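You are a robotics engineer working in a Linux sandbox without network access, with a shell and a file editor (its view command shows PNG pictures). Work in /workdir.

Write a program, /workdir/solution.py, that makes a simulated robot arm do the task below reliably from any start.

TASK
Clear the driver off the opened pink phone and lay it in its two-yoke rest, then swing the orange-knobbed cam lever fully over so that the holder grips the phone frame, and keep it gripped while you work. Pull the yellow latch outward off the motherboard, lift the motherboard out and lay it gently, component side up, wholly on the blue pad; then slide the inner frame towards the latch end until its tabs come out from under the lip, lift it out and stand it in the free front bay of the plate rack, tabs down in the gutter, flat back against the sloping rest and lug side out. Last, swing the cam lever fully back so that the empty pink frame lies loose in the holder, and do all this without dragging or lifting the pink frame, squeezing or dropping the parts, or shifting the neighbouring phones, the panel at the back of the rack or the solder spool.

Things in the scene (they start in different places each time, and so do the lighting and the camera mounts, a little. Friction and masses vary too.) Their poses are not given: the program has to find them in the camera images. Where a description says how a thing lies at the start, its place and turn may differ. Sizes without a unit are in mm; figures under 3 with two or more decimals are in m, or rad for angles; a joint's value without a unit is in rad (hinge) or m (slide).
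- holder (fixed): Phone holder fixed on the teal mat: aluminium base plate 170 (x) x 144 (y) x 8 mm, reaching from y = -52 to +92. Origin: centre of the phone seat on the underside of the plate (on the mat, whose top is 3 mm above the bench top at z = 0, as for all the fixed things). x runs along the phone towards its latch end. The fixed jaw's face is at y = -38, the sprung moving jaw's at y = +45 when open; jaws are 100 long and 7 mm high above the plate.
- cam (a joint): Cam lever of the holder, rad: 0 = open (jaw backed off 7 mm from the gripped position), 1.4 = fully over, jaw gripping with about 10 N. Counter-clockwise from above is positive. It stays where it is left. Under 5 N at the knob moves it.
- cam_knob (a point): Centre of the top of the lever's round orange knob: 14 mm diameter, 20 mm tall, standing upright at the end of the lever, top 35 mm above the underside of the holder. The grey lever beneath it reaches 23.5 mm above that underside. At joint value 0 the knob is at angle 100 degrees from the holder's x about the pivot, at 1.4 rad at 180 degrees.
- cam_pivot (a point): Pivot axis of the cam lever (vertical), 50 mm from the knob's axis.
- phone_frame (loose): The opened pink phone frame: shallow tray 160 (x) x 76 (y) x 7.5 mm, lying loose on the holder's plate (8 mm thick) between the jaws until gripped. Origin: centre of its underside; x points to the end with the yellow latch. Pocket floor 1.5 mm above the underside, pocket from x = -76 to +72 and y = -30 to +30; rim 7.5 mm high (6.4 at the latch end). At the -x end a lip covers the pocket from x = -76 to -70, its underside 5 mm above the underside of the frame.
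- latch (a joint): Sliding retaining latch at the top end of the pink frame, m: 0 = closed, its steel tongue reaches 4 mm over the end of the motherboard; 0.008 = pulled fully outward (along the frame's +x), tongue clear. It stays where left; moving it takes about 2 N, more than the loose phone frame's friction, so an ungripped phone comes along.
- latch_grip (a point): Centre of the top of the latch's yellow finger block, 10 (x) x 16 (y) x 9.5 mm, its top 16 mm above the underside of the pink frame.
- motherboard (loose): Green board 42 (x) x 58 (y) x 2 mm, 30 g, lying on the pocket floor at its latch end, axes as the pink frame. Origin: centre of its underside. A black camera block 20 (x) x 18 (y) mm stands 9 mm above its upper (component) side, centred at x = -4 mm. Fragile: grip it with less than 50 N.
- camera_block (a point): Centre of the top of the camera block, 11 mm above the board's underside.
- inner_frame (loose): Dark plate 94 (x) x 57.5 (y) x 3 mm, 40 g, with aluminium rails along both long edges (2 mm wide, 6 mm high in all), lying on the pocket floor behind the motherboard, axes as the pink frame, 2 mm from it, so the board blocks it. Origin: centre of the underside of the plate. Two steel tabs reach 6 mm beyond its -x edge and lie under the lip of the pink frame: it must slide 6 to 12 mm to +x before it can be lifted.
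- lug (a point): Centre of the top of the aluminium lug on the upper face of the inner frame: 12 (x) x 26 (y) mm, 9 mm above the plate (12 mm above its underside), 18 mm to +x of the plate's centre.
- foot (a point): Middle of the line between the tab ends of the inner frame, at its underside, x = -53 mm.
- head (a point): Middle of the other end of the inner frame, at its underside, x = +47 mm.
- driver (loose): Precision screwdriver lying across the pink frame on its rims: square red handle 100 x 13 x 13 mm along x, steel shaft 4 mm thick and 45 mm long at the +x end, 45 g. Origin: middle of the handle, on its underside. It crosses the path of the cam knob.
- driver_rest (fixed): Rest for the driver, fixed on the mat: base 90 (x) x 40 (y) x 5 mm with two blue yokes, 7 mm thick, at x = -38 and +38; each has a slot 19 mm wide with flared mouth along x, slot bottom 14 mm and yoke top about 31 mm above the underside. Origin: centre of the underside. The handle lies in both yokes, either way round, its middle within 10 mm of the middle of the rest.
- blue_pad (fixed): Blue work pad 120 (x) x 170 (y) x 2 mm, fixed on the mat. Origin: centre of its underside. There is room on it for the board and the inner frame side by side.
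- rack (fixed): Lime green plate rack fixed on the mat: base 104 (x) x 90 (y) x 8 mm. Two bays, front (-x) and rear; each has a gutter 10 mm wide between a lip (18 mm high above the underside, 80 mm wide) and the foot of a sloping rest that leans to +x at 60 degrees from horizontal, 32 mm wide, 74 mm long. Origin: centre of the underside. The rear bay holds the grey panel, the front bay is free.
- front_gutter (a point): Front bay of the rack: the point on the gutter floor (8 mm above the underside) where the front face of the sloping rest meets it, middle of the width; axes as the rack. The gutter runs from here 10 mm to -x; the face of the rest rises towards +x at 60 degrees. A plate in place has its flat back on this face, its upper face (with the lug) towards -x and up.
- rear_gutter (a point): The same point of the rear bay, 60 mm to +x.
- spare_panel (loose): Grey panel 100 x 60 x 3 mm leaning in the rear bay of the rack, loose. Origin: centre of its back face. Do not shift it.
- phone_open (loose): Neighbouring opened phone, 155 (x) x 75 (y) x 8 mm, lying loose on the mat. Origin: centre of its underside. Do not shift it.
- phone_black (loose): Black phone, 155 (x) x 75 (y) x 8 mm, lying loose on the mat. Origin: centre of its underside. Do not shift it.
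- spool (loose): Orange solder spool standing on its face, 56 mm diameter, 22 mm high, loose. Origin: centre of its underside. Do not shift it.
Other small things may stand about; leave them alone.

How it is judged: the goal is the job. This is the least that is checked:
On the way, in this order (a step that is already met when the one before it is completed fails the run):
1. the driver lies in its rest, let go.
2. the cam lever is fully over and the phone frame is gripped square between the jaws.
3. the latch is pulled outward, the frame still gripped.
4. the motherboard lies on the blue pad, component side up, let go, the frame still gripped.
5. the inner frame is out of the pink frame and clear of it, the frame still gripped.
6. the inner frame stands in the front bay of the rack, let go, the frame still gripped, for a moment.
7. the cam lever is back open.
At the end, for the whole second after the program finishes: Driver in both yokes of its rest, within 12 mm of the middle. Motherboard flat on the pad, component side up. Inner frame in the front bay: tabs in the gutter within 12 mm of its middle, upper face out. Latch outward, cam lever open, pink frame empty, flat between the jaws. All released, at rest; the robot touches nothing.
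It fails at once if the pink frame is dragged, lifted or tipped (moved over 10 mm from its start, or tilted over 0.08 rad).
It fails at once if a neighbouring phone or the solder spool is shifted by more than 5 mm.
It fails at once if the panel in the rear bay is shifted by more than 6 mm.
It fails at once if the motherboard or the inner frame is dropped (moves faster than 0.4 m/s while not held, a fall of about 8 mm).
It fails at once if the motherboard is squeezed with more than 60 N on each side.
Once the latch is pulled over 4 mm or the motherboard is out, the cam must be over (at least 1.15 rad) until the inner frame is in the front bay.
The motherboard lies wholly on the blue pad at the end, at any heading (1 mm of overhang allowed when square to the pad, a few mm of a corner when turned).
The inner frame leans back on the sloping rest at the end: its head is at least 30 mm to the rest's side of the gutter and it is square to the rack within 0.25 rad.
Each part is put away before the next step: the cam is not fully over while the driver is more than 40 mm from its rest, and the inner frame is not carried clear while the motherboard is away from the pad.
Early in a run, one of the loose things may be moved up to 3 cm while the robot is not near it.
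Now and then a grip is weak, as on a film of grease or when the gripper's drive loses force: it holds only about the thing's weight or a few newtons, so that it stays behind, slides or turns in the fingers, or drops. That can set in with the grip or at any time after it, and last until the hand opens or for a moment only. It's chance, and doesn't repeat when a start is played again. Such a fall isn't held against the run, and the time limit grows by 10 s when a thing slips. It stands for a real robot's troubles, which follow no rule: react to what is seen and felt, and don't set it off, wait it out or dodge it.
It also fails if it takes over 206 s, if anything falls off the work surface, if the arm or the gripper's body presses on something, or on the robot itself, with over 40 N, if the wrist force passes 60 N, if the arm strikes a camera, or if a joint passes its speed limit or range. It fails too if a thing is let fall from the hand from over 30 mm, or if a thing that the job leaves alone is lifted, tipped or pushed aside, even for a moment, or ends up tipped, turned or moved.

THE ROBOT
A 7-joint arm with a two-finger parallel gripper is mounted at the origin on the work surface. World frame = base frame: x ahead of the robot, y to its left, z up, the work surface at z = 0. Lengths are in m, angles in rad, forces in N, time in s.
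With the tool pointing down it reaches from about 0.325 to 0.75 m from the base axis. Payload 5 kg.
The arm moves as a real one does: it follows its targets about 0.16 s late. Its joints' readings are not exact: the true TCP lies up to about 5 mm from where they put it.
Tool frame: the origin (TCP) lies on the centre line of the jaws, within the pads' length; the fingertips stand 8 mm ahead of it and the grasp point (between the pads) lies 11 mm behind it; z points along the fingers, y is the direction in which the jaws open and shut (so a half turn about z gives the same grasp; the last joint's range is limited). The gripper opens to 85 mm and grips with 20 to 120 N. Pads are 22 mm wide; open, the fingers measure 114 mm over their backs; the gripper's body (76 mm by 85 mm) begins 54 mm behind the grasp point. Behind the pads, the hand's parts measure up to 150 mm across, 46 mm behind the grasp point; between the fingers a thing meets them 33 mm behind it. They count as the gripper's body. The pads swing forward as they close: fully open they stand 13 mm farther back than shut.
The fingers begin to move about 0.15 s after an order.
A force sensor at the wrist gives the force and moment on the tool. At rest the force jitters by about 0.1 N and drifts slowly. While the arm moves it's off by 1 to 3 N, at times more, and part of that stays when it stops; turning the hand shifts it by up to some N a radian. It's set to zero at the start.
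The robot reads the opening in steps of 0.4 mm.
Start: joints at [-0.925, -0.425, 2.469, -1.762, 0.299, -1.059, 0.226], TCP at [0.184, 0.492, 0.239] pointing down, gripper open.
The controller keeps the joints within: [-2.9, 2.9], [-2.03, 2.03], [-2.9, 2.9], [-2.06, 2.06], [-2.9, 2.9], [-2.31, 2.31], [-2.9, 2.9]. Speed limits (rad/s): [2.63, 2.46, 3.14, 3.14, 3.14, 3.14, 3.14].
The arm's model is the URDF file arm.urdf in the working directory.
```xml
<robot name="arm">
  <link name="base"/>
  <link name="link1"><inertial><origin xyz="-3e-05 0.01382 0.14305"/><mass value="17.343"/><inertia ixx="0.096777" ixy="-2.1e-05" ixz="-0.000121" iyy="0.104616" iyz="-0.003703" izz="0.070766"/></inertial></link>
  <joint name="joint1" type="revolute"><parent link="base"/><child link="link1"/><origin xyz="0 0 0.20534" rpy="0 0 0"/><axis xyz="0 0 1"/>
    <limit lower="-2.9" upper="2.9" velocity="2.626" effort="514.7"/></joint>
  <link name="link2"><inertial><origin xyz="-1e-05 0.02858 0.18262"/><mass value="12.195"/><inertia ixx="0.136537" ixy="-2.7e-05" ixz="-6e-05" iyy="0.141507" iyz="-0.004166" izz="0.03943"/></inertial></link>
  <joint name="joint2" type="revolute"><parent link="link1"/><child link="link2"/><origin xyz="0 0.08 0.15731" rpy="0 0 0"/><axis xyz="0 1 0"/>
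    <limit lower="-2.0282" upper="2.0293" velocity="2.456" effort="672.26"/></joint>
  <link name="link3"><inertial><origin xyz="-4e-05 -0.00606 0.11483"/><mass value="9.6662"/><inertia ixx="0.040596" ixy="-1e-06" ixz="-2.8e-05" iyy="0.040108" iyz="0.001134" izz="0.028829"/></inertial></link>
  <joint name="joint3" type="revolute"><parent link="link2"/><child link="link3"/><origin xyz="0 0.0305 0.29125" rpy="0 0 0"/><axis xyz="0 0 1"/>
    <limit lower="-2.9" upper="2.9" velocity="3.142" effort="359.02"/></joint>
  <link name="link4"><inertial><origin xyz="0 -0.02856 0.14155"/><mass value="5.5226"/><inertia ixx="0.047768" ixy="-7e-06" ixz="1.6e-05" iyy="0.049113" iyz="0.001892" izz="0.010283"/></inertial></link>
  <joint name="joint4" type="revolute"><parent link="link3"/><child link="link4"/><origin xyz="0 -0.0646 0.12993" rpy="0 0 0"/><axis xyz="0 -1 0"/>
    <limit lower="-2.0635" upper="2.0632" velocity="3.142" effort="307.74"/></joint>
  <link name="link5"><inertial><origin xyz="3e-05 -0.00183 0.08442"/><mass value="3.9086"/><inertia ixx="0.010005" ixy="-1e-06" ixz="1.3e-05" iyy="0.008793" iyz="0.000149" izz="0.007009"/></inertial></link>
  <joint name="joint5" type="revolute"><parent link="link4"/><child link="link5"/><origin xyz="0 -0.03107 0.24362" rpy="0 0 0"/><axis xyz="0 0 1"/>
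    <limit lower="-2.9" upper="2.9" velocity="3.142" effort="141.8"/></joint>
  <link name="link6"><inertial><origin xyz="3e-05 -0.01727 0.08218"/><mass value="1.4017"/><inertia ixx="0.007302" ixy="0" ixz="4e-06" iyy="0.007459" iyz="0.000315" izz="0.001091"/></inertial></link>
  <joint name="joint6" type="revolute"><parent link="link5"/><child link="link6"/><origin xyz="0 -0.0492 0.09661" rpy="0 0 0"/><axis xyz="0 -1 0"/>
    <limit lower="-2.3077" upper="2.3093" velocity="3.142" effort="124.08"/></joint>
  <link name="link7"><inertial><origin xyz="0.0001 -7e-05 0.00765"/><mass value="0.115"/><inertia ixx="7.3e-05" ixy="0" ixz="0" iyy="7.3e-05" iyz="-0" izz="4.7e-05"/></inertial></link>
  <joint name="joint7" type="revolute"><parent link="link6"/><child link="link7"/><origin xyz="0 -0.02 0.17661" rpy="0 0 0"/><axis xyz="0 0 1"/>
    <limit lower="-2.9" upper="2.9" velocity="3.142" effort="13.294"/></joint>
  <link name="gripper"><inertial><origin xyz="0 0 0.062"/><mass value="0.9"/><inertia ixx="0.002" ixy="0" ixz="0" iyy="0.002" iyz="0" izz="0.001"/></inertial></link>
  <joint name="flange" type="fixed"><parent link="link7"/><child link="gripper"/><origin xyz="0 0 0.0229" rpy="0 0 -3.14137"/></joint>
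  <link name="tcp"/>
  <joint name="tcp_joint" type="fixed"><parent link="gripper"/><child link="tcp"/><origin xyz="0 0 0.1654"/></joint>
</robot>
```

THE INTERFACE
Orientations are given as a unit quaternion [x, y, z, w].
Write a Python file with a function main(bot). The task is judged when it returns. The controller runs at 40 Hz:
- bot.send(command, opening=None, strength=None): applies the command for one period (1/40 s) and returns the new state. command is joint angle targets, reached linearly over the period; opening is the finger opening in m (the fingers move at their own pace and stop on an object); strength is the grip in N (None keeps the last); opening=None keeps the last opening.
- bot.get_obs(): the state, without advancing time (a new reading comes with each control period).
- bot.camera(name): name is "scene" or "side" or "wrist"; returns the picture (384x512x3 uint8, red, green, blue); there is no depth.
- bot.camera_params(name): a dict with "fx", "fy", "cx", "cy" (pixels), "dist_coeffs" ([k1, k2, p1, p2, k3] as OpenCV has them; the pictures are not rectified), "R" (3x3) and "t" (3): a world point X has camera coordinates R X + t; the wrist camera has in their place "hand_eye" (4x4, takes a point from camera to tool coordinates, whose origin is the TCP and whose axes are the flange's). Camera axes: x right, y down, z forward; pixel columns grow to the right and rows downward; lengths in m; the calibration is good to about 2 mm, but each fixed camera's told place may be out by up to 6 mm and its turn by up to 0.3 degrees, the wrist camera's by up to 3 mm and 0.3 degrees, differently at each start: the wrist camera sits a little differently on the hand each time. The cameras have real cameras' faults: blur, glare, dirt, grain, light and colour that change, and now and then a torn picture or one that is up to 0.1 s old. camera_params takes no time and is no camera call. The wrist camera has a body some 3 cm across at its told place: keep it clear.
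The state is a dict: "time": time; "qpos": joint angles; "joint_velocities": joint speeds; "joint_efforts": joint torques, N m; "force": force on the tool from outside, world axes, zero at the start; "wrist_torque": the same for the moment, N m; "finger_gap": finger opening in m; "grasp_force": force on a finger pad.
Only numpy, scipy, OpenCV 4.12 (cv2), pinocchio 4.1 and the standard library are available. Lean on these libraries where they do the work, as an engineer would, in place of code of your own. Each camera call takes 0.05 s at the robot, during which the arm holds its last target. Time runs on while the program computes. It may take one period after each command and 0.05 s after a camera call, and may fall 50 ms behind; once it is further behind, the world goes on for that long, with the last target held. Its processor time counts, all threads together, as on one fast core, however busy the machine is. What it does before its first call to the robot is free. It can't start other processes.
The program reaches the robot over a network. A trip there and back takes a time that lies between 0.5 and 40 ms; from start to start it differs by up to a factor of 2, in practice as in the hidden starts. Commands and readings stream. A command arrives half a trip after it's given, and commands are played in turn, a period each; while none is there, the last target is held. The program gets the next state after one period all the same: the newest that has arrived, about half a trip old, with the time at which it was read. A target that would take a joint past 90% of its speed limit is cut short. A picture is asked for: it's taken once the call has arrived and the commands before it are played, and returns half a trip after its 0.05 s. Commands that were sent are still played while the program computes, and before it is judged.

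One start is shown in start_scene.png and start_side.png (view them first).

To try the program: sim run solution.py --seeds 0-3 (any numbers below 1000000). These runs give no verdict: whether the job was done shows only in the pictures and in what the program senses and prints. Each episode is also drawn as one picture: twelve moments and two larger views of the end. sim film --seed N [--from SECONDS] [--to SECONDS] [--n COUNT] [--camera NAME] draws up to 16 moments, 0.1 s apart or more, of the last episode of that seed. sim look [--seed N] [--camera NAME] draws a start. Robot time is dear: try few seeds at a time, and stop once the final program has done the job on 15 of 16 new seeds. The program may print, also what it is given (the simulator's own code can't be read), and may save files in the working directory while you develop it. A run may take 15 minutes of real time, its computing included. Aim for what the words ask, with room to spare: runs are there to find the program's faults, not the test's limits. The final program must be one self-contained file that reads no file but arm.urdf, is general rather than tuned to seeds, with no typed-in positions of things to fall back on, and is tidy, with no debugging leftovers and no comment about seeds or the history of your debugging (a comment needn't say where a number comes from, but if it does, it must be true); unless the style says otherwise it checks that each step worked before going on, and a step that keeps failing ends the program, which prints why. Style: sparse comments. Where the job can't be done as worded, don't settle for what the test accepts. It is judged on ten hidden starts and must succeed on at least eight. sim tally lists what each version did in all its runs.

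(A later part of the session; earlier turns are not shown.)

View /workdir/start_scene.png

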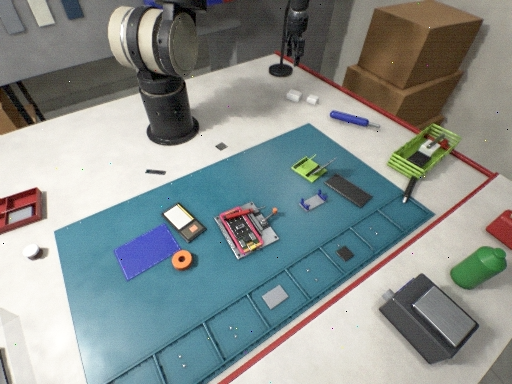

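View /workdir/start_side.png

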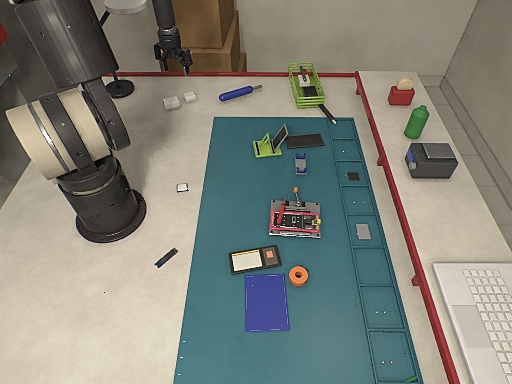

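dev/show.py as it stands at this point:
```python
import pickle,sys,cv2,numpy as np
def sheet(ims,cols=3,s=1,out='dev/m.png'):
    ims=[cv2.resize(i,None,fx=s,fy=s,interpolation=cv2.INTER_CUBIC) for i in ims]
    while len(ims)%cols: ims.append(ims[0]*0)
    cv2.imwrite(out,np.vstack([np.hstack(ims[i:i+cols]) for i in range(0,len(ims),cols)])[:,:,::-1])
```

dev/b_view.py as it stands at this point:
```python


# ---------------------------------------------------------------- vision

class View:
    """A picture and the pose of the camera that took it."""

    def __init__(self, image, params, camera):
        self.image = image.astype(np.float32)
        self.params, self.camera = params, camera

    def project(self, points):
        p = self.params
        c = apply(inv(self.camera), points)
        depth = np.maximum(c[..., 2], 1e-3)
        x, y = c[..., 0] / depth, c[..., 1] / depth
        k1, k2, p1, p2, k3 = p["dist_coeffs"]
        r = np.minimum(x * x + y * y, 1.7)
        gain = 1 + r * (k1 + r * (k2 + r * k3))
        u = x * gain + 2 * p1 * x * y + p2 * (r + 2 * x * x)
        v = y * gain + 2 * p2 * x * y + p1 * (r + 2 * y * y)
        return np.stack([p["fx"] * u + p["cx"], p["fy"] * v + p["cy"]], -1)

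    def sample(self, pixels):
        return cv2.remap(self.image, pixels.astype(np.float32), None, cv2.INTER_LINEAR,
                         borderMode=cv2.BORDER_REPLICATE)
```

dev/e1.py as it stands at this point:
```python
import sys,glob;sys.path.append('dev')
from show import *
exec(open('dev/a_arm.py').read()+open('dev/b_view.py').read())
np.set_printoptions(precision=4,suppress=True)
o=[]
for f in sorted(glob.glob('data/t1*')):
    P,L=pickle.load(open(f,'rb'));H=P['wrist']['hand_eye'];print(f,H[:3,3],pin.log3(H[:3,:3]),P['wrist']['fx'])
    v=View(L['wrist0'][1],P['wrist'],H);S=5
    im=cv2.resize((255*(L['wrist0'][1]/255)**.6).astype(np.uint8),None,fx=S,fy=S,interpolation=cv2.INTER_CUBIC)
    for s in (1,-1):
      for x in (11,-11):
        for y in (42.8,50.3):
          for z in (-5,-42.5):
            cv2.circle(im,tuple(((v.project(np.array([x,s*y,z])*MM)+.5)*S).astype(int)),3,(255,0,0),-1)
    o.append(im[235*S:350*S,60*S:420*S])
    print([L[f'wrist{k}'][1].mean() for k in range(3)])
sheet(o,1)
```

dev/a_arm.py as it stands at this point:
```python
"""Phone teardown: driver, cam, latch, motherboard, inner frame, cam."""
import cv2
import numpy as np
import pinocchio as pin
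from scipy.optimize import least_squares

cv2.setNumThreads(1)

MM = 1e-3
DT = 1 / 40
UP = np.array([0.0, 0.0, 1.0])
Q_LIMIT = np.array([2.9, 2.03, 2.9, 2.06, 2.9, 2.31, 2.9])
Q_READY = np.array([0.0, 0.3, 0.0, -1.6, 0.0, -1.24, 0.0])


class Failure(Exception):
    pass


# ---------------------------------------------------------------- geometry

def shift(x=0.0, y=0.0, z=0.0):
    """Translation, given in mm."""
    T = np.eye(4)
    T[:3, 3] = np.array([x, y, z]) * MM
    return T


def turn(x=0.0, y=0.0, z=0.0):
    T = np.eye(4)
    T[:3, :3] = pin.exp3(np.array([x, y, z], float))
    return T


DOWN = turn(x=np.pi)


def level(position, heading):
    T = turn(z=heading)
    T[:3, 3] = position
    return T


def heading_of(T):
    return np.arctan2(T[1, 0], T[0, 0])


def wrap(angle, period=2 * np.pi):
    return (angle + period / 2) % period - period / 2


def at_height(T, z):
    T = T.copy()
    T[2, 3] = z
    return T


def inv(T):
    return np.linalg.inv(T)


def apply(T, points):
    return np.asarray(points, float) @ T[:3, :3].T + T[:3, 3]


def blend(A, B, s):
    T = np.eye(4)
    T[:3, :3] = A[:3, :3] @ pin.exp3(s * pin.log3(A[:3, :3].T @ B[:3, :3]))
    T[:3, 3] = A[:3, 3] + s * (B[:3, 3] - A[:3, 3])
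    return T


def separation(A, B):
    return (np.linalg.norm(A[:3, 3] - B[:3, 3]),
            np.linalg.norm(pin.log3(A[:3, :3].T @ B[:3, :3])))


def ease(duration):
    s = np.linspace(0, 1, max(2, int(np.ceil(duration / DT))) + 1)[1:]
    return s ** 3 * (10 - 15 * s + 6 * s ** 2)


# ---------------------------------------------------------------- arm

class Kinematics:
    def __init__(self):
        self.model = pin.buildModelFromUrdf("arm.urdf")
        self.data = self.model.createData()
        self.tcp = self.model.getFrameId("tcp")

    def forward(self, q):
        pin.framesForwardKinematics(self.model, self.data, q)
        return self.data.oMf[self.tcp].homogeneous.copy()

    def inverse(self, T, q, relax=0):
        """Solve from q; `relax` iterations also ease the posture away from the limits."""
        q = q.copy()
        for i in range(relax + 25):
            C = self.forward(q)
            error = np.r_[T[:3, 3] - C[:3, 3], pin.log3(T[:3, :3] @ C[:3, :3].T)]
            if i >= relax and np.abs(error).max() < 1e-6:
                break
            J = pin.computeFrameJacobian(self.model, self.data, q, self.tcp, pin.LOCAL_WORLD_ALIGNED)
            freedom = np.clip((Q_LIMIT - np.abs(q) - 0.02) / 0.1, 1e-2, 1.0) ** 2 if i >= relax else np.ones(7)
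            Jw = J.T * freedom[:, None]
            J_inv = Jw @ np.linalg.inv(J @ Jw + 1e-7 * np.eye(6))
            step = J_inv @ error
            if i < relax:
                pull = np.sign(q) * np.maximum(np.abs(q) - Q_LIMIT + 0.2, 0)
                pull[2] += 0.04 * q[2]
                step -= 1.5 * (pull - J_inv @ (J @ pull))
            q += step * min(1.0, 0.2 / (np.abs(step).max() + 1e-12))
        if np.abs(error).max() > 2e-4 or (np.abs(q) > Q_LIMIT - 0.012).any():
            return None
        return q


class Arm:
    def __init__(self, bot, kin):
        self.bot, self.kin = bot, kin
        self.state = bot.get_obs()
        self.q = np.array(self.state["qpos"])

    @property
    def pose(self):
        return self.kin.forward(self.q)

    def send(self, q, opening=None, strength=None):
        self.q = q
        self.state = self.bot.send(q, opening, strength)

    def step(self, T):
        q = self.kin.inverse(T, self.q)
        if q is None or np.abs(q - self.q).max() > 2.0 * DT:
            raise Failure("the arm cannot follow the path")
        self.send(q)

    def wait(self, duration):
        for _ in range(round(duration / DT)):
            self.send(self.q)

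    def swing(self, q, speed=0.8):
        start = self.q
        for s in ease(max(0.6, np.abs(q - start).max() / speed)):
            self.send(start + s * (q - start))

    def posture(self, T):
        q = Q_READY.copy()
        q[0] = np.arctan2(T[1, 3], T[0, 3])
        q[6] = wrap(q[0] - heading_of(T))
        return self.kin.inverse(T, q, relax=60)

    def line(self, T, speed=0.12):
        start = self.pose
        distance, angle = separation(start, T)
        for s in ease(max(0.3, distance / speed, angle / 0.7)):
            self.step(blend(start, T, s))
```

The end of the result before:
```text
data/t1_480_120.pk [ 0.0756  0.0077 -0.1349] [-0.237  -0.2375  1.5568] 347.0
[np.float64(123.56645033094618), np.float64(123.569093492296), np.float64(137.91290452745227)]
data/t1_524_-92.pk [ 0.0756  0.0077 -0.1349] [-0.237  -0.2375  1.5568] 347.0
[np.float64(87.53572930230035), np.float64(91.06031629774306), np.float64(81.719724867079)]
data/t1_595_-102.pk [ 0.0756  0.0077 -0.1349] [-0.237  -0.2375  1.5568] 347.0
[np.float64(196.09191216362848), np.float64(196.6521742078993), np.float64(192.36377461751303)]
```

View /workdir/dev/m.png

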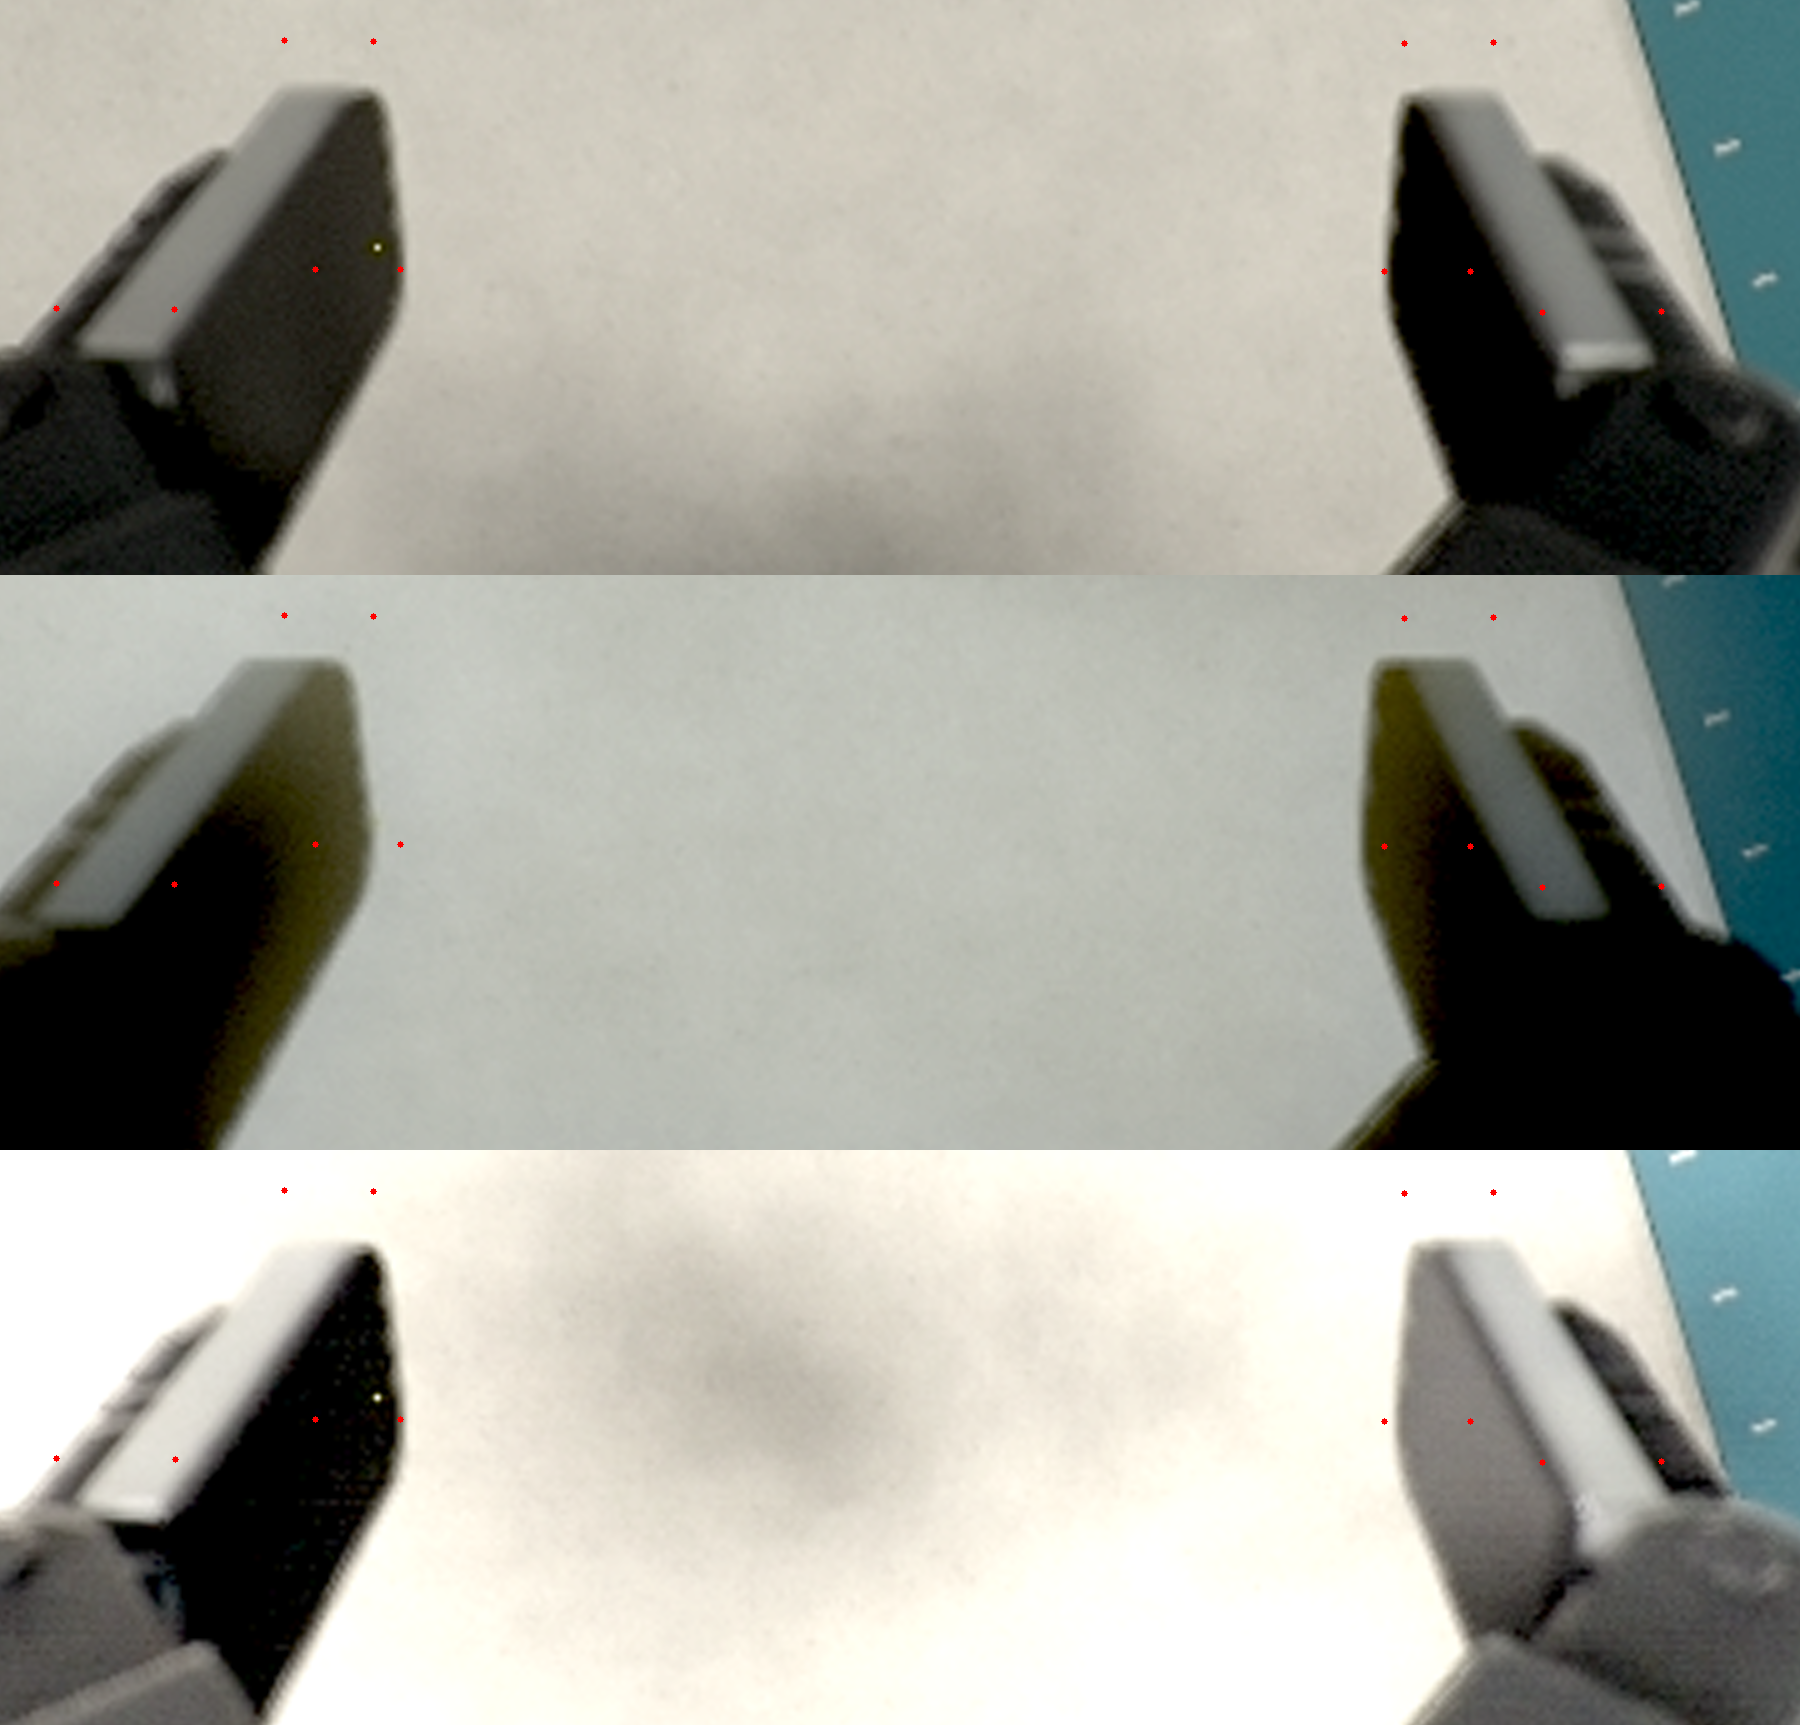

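```bash
cd /workdir; cat > dev/b_view.py <<'E'


# ---------------------------------------------------------------- edge models

# Colour contrasts: RGB weights that are higher inside an outline than outside it.
BRIGHT = np.array([0.4, 0.35, 0.25])
DARK = -BRIGHT
METAL = np.array([1.0, 0.0, -0.4])
RED = np.array([1.0, -1.0, 0.0])
YELLOW = np.array([0.5, 0.5, -1.0])
ORANGE = np.array([1.0, 0.0, -1.0])
LIME = np.array([0.4, 0.6, -0.9])
BLUE = np.array([0.0, -1.0, 0.8])
GREEN = np.array([-1.2, 2.0, -1.2])


def edge(a, b, z, colour, pitch=4.0, drop=0.0):
    """Rows of point, outward normal, colour, depth of the side face; the inside is left of a->b."""
    a, b = np.array(a, float), np.array(b, float)
    length = np.linalg.norm(b - a)
    count = max(2, round(length / pitch))
    along = (b - a) / length
    return np.array([np.r_[(a + along * s) * MM, z * MM, along[1], -along[0], 0, colour, drop * MM]
                     for s in (np.arange(count) + 0.5) * length / count])


def box(x0, x1, y0, y1, z, colour, pitch=4.0, drop=0.0):
    c = [(x0, y0), (x1, y0), (x1, y1), (x0, y1)]
    return np.vstack([edge(c[i - 1], c[i], z, colour, pitch, drop) for i in range(4)])


def disc(x, y, radius, z, colour, count=10):
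    return np.array([np.r_[np.array([x + radius * np.cos(a), y + radius * np.sin(a), z]) * MM,
                           np.cos(a), np.sin(a), 0, colour, 0]
                     for a in np.arange(count) * 2 * np.pi / count])

#MODELS

# ---------------------------------------------------------------- vision

class View:
    """A picture and the pose of the camera that took it."""

    def __init__(self, image, params, camera, usable=None):
        self.image = cv2.GaussianBlur(image.astype(np.float32), (0, 0), 0.7)
        self.params, self.camera = params, camera
        self.usable = np.ones(image.shape[:2], np.uint8) if usable is None else usable
        self.contrast = 3 + 0.04 * np.median(image[::8, ::8])

    def project(self, points):
        p = self.params
        c = apply(inv(self.camera), points)
        depth = np.maximum(c[..., 2], 1e-3)
        x, y = c[..., 0] / depth, c[..., 1] / depth
        k1, k2, p1, p2, k3 = p["dist_coeffs"]
        r = np.minimum(x * x + y * y, 1.7)
        gain = 1 + r * (k1 + r * (k2 + r * k3))
        u = x * gain + 2 * p1 * x * y + p2 * (r + 2 * x * x)
        v = y * gain + 2 * p2 * x * y + p1 * (r + 2 * y * y)
        return np.stack([p["fx"] * u + p["cx"], p["fy"] * v + p["cy"]], -1)

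    def sample(self, pixels):
        pixels = pixels.astype(np.float32)
        return (cv2.remap(self.image, pixels, None, cv2.INTER_LINEAR, borderMode=cv2.BORDER_REPLICATE),
                cv2.remap(self.usable, pixels, None, cv2.INTER_NEAREST) > 0)

    def outline(self, model, T):
        """Model points as seen from here: the foot of a side face where that face shows."""
        eye = apply(inv(T), self.camera[:3, 3])
        points = model[:, :3].copy()
        points[:, 2] -= model[:, 9] * (((eye - points) * model[:, 3:6]).sum(1) > 0)
        return points

    def find_edges(self, model, T, reach):
        """For each model point, the nearest strong edge within `reach` pixels along its normal."""
        points = self.outline(model, T)
        pixels = self.project(apply(T, points))
        along = self.project(apply(T, points + 1e-4 * np.cross(UP, model[:, 3:6]))) - pixels
        outward = self.project(apply(T, points + 1e-4 * model[:, 3:6])) - pixels
        normal = along[:, ::-1] * [1, -1] / (np.linalg.norm(along, axis=1, keepdims=True) + 1e-12)
        normal *= np.sign((normal * outward).sum(1, keepdims=True))
        steps = np.arange(-reach - 1.5, reach + 1.6, 0.5)
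        colours, usable = self.sample(pixels[:, None] + steps[:, None] * normal[:, None])
        profile = (colours * model[:, None, 6:9]).sum(2)
        slope, steps = profile[:, :-4] - profile[:, 4:], steps[2:-2]
        best = (slope * np.exp(-0.5 * (steps / reach) ** 2))[:, 1:-1].argmax(1) + 1
        a, b, c = (slope[np.arange(len(best)), best + i] for i in (-1, 0, 1))
        offset = steps[best] + 0.25 * np.clip((c - a) / np.maximum(2 * b - a - c, 1e-3), -2, 2)
        seen = usable.all(1)
        weight = seen * np.clip(b / self.contrast - 0.4, 0, 1)
        return Edges(points, pixels + offset[:, None] * normal, normal, weight, offset, seen)

    def misfit(self, edges, T):
        return ((self.project(apply(T, edges.points)) - edges.pixels) * edges.normal).sum(1) * edges.weight

    def support(self, model, T):
        """Share of the model's outline that lies on edges of the right colour."""
        e = self.find_edges(model, T, 3)
        return (e.weight * (np.abs(e.offset) < 2)).sum() / max(e.seen.sum(), 0.6 * len(model))

    def refine(self, model, T, slack=(20, 20, 0.01, 1e-5, 1e-5, 0.3), reaches=(5, 3, 2)):
        """Fit the pose; slack is how far each of x, y, z (mm) and the three turns may be out."""
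        slack = np.array(slack)
        x = np.zeros(6)
        for reach in reaches:
            edges = self.find_edges(model, T @ nudge(x * slack), reach)
            x = robust_fit(lambda v: self.misfit(edges, T @ nudge(v * slack)), x)
        return T @ nudge(x * slack)

    def search(self, model, T, span, headings, cell=1.0):
        """Best matches of the outline within `span` mm of T in its plane, one for each heading."""
        z = np.median(model[:, 2])
        n = int(np.ceil(span / cell))
        half = n + int(np.linalg.norm(model[:, :2], axis=1).max() / MM * 1.3 / cell) + 8
        grid = np.arange(-half, half + 1) * cell * MM
        plane = np.stack([*np.meshgrid(grid, grid), np.full((len(grid),) * 2, z)], -1)
        colours, usable = self.sample(self.project(apply(T, plane)))
        colours = cv2.GaussianBlur(colours, (0, 0), 1.0)
        usable = cv2.erode(usable.astype(np.uint8), np.ones((5, 5), np.uint8))
        tints, tint_of = np.unique(model[:, 6:9], axis=0, return_inverse=True)
        fields = []
        for tint in tints:
            gy, gx = np.gradient(colours @ tint.astype(np.float32))
            scale = usable / (np.hypot(gx, gy) + np.float32(0.5 * self.contrast))
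            fields.append((gx * scale, gy * scale))
        eye = apply(inv(T), self.camera[:3, 3])
        found = []
        for heading in headings:
            R = turn(z=heading)
            points = apply(R, self.outline(model, T @ R))
            points = eye + (points - eye) * ((z - eye[2]) / (points[:, 2:] - eye[2]))
            cells = np.clip(np.round(points[:, :2] / (cell * MM)).astype(int) + half - n, 0, 2 * (half - n))
            score = np.zeros((2 * n + 1,) * 2, np.float32)
            for (i, j), (nx, ny, _), k in zip(cells, apply(R, model[:, 3:6]).tolist(), tint_of.ravel()):
                window = np.s_[j:j + 2 * n + 1, i:i + 2 * n + 1]
                score += nx * fields[k][0][window] + ny * fields[k][1][window]
            j, i = np.unravel_index(score.argmax(), score.shape)
            found.append((score[j, i], T @ shift((i - n) * cell, (j - n) * cell) @ R))
        return [pose for _, pose in sorted(found, key=lambda f: -f[0])]

    def locate(self, model, T, span, turn_span, cell=1.0, **fit):
        radius = np.linalg.norm(model[:, :2], axis=1).max() / MM
        count = int(np.ceil(turn_span * radius / (2.5 * cell)))
        headings = np.linspace(-turn_span, turn_span, 2 * count + 1)
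        poses = [self.refine(model, P, **fit) for P in self.search(model, T, span, headings, cell)[:3]]
        return max(((P, self.support(model, P)) for P in poses), key=lambda f: f[1])


Edges = namedtuple("Edges", "points pixels normal weight offset seen")


def nudge(v):
    return shift(*v[:3]) @ turn(*v[3:])


def robust_fit(misfit, x):
    """Least squares on pixel misfits that discounts outliers, with a unit prior on x."""
    def residuals(v):
        r = misfit(v)
        return np.r_[np.sign(r) * np.sqrt(np.log1p(r * r)), v]
    return least_squares(residuals, x, method="lm", xtol=1e-4, ftol=1e-4, max_nfev=15 * len(x)).x
E
sed -i 's/^import cv2$/from collections import namedtuple\n\nimport cv2/' dev/a_arm.py
cat >> dev/show.py <<'E'
def load(g):
    import os
    s=open('dev/a_arm.py').read()+open('dev/b_view.py').read()
    if os.path.exists('dev/models.py'): s=s.replace('#MODELS',open('dev/models.py').read())
    exec(s,g); globals().update({k:g[k] for k in ['apply','MM']})
def ortho(v,T,z,x0,x1,y0,y1,s=6,grid=10):
    X,Y=np.meshgrid(np.arange(x0,x1,1/s),np.arange(y1,y0,-1/s))
    im=v.sample(v.project(apply(T,np.stack([X,Y,X*0+z],-1)*MM)))[0].astype(np.uint8)
    for x in range(int(np.ceil(x0/grid))*grid,x1,grid):
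        cv2.putText(im,str(x),(int((x-x0)*s)-10,12),0,.4,(255,0,255))
        for y in range(int(np.ceil(y0/grid))*grid,y1,grid):
            cv2.drawMarker(im,(int((x-x0)*s),int((y1-y)*s)),(255,0,255),0,5)
            cv2.putText(im,str(y),(0,int((y1-y)*s)+4),0,.4,(255,0,255))
    return im
def over(v,items,S=2):
    im=cv2.resize(v.image,None,fx=S,fy=S,interpolation=cv2.INTER_CUBIC).clip(0,255).astype(np.uint8)
    for m,T in items:
        e=v.find_edges(m,T,3)
        for p,w,o in zip(v.project(apply(T,e.points)),e.weight,e.offset):
            cv2.circle(im,tuple(((p+.5)*S).clip(-1e4,1e4).astype(int)),1,(0,255,0) if w>.5 and abs(o)<2 else (255,0,255),-1)
    return im
E
cat > dev/e2.py <<'E'
import sys,glob,time;sys.path.append('dev')
from show import *
load(globals())
np.set_printoptions(precision=4,suppress=True)
HOLDER=box(-85,85,-52,92,8,METAL)
o=[]
for f in sorted(glob.glob('data/t1*')):
    P,L=pickle.load(open(f,'rb'));H=P['wrist']['hand_eye']
    for k in range(4):
        _,im,T,_,_=L[f'holder{k}'];v=View(im,P['wrist'],T@H);t=time.time()
        G,s=v.locate(HOLDER,level([T[0,3],T[1,3],.003],0),50,.4,2,slack=(20,20,5,1e-5,1e-5,.3))
        print(G[:3,3],heading_of(G),s,time.time()-t)
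        if k>=2 and len(o)<4:o.append(ortho(v,G,[8,12.5][k-2],-95,95,-60,130,5))
sheet(o,2)
E
python3 dev/e2.py
```

View /workdir/dev/m.png

```text
[0.5258 0.1204 0.0096] -0.25367401380577526 0.22644443820412236 0.15290093421936035
[0.5209 0.1267 0.0039] -0.1443960172641867 0.2652182638633118 0.1193697452545166
[0.5197 0.1193 0.0026] -0.2622453199516084 0.15278641428854237 0.1310865879058838
[0.5275 0.1302 0.0113] -0.15174076442580228 0.26835502836147485 0.20202064514160156
[ 0.5382 -0.1317  0.0013] 0.24330970870545446 0.42765526391162495 0.1543288230895996
[ 0.5384 -0.133   0.0048] 0.23770660049406467 0.2643669539014847 0.1618669033050537
[ 0.5386 -0.1191  0.0069] 0.11202727725216782 0.17459773498240003 0.16513800621032715
[ 0.5618 -0.0353 -0.0047] 0.26457661615056516 0.31194198058337486 0.19250774383544922
[ 0.6123 -0.0577  0.0045] -0.18161412453528764 0.16368019809285322 0.12216520309448242
[ 0.6107 -0.0589  0.0042] -0.16955227964993477 0.2320664673067377 0.14730405807495117
[ 0.6204 -0.0618  0.0028] -0.17042589361749624 0.2578033474858372 0.13943815231323242
[ 0.6358 -0.0594  0.01  ] -0.1652616350111993 0.2903886159261067 0.18604469299316406
```

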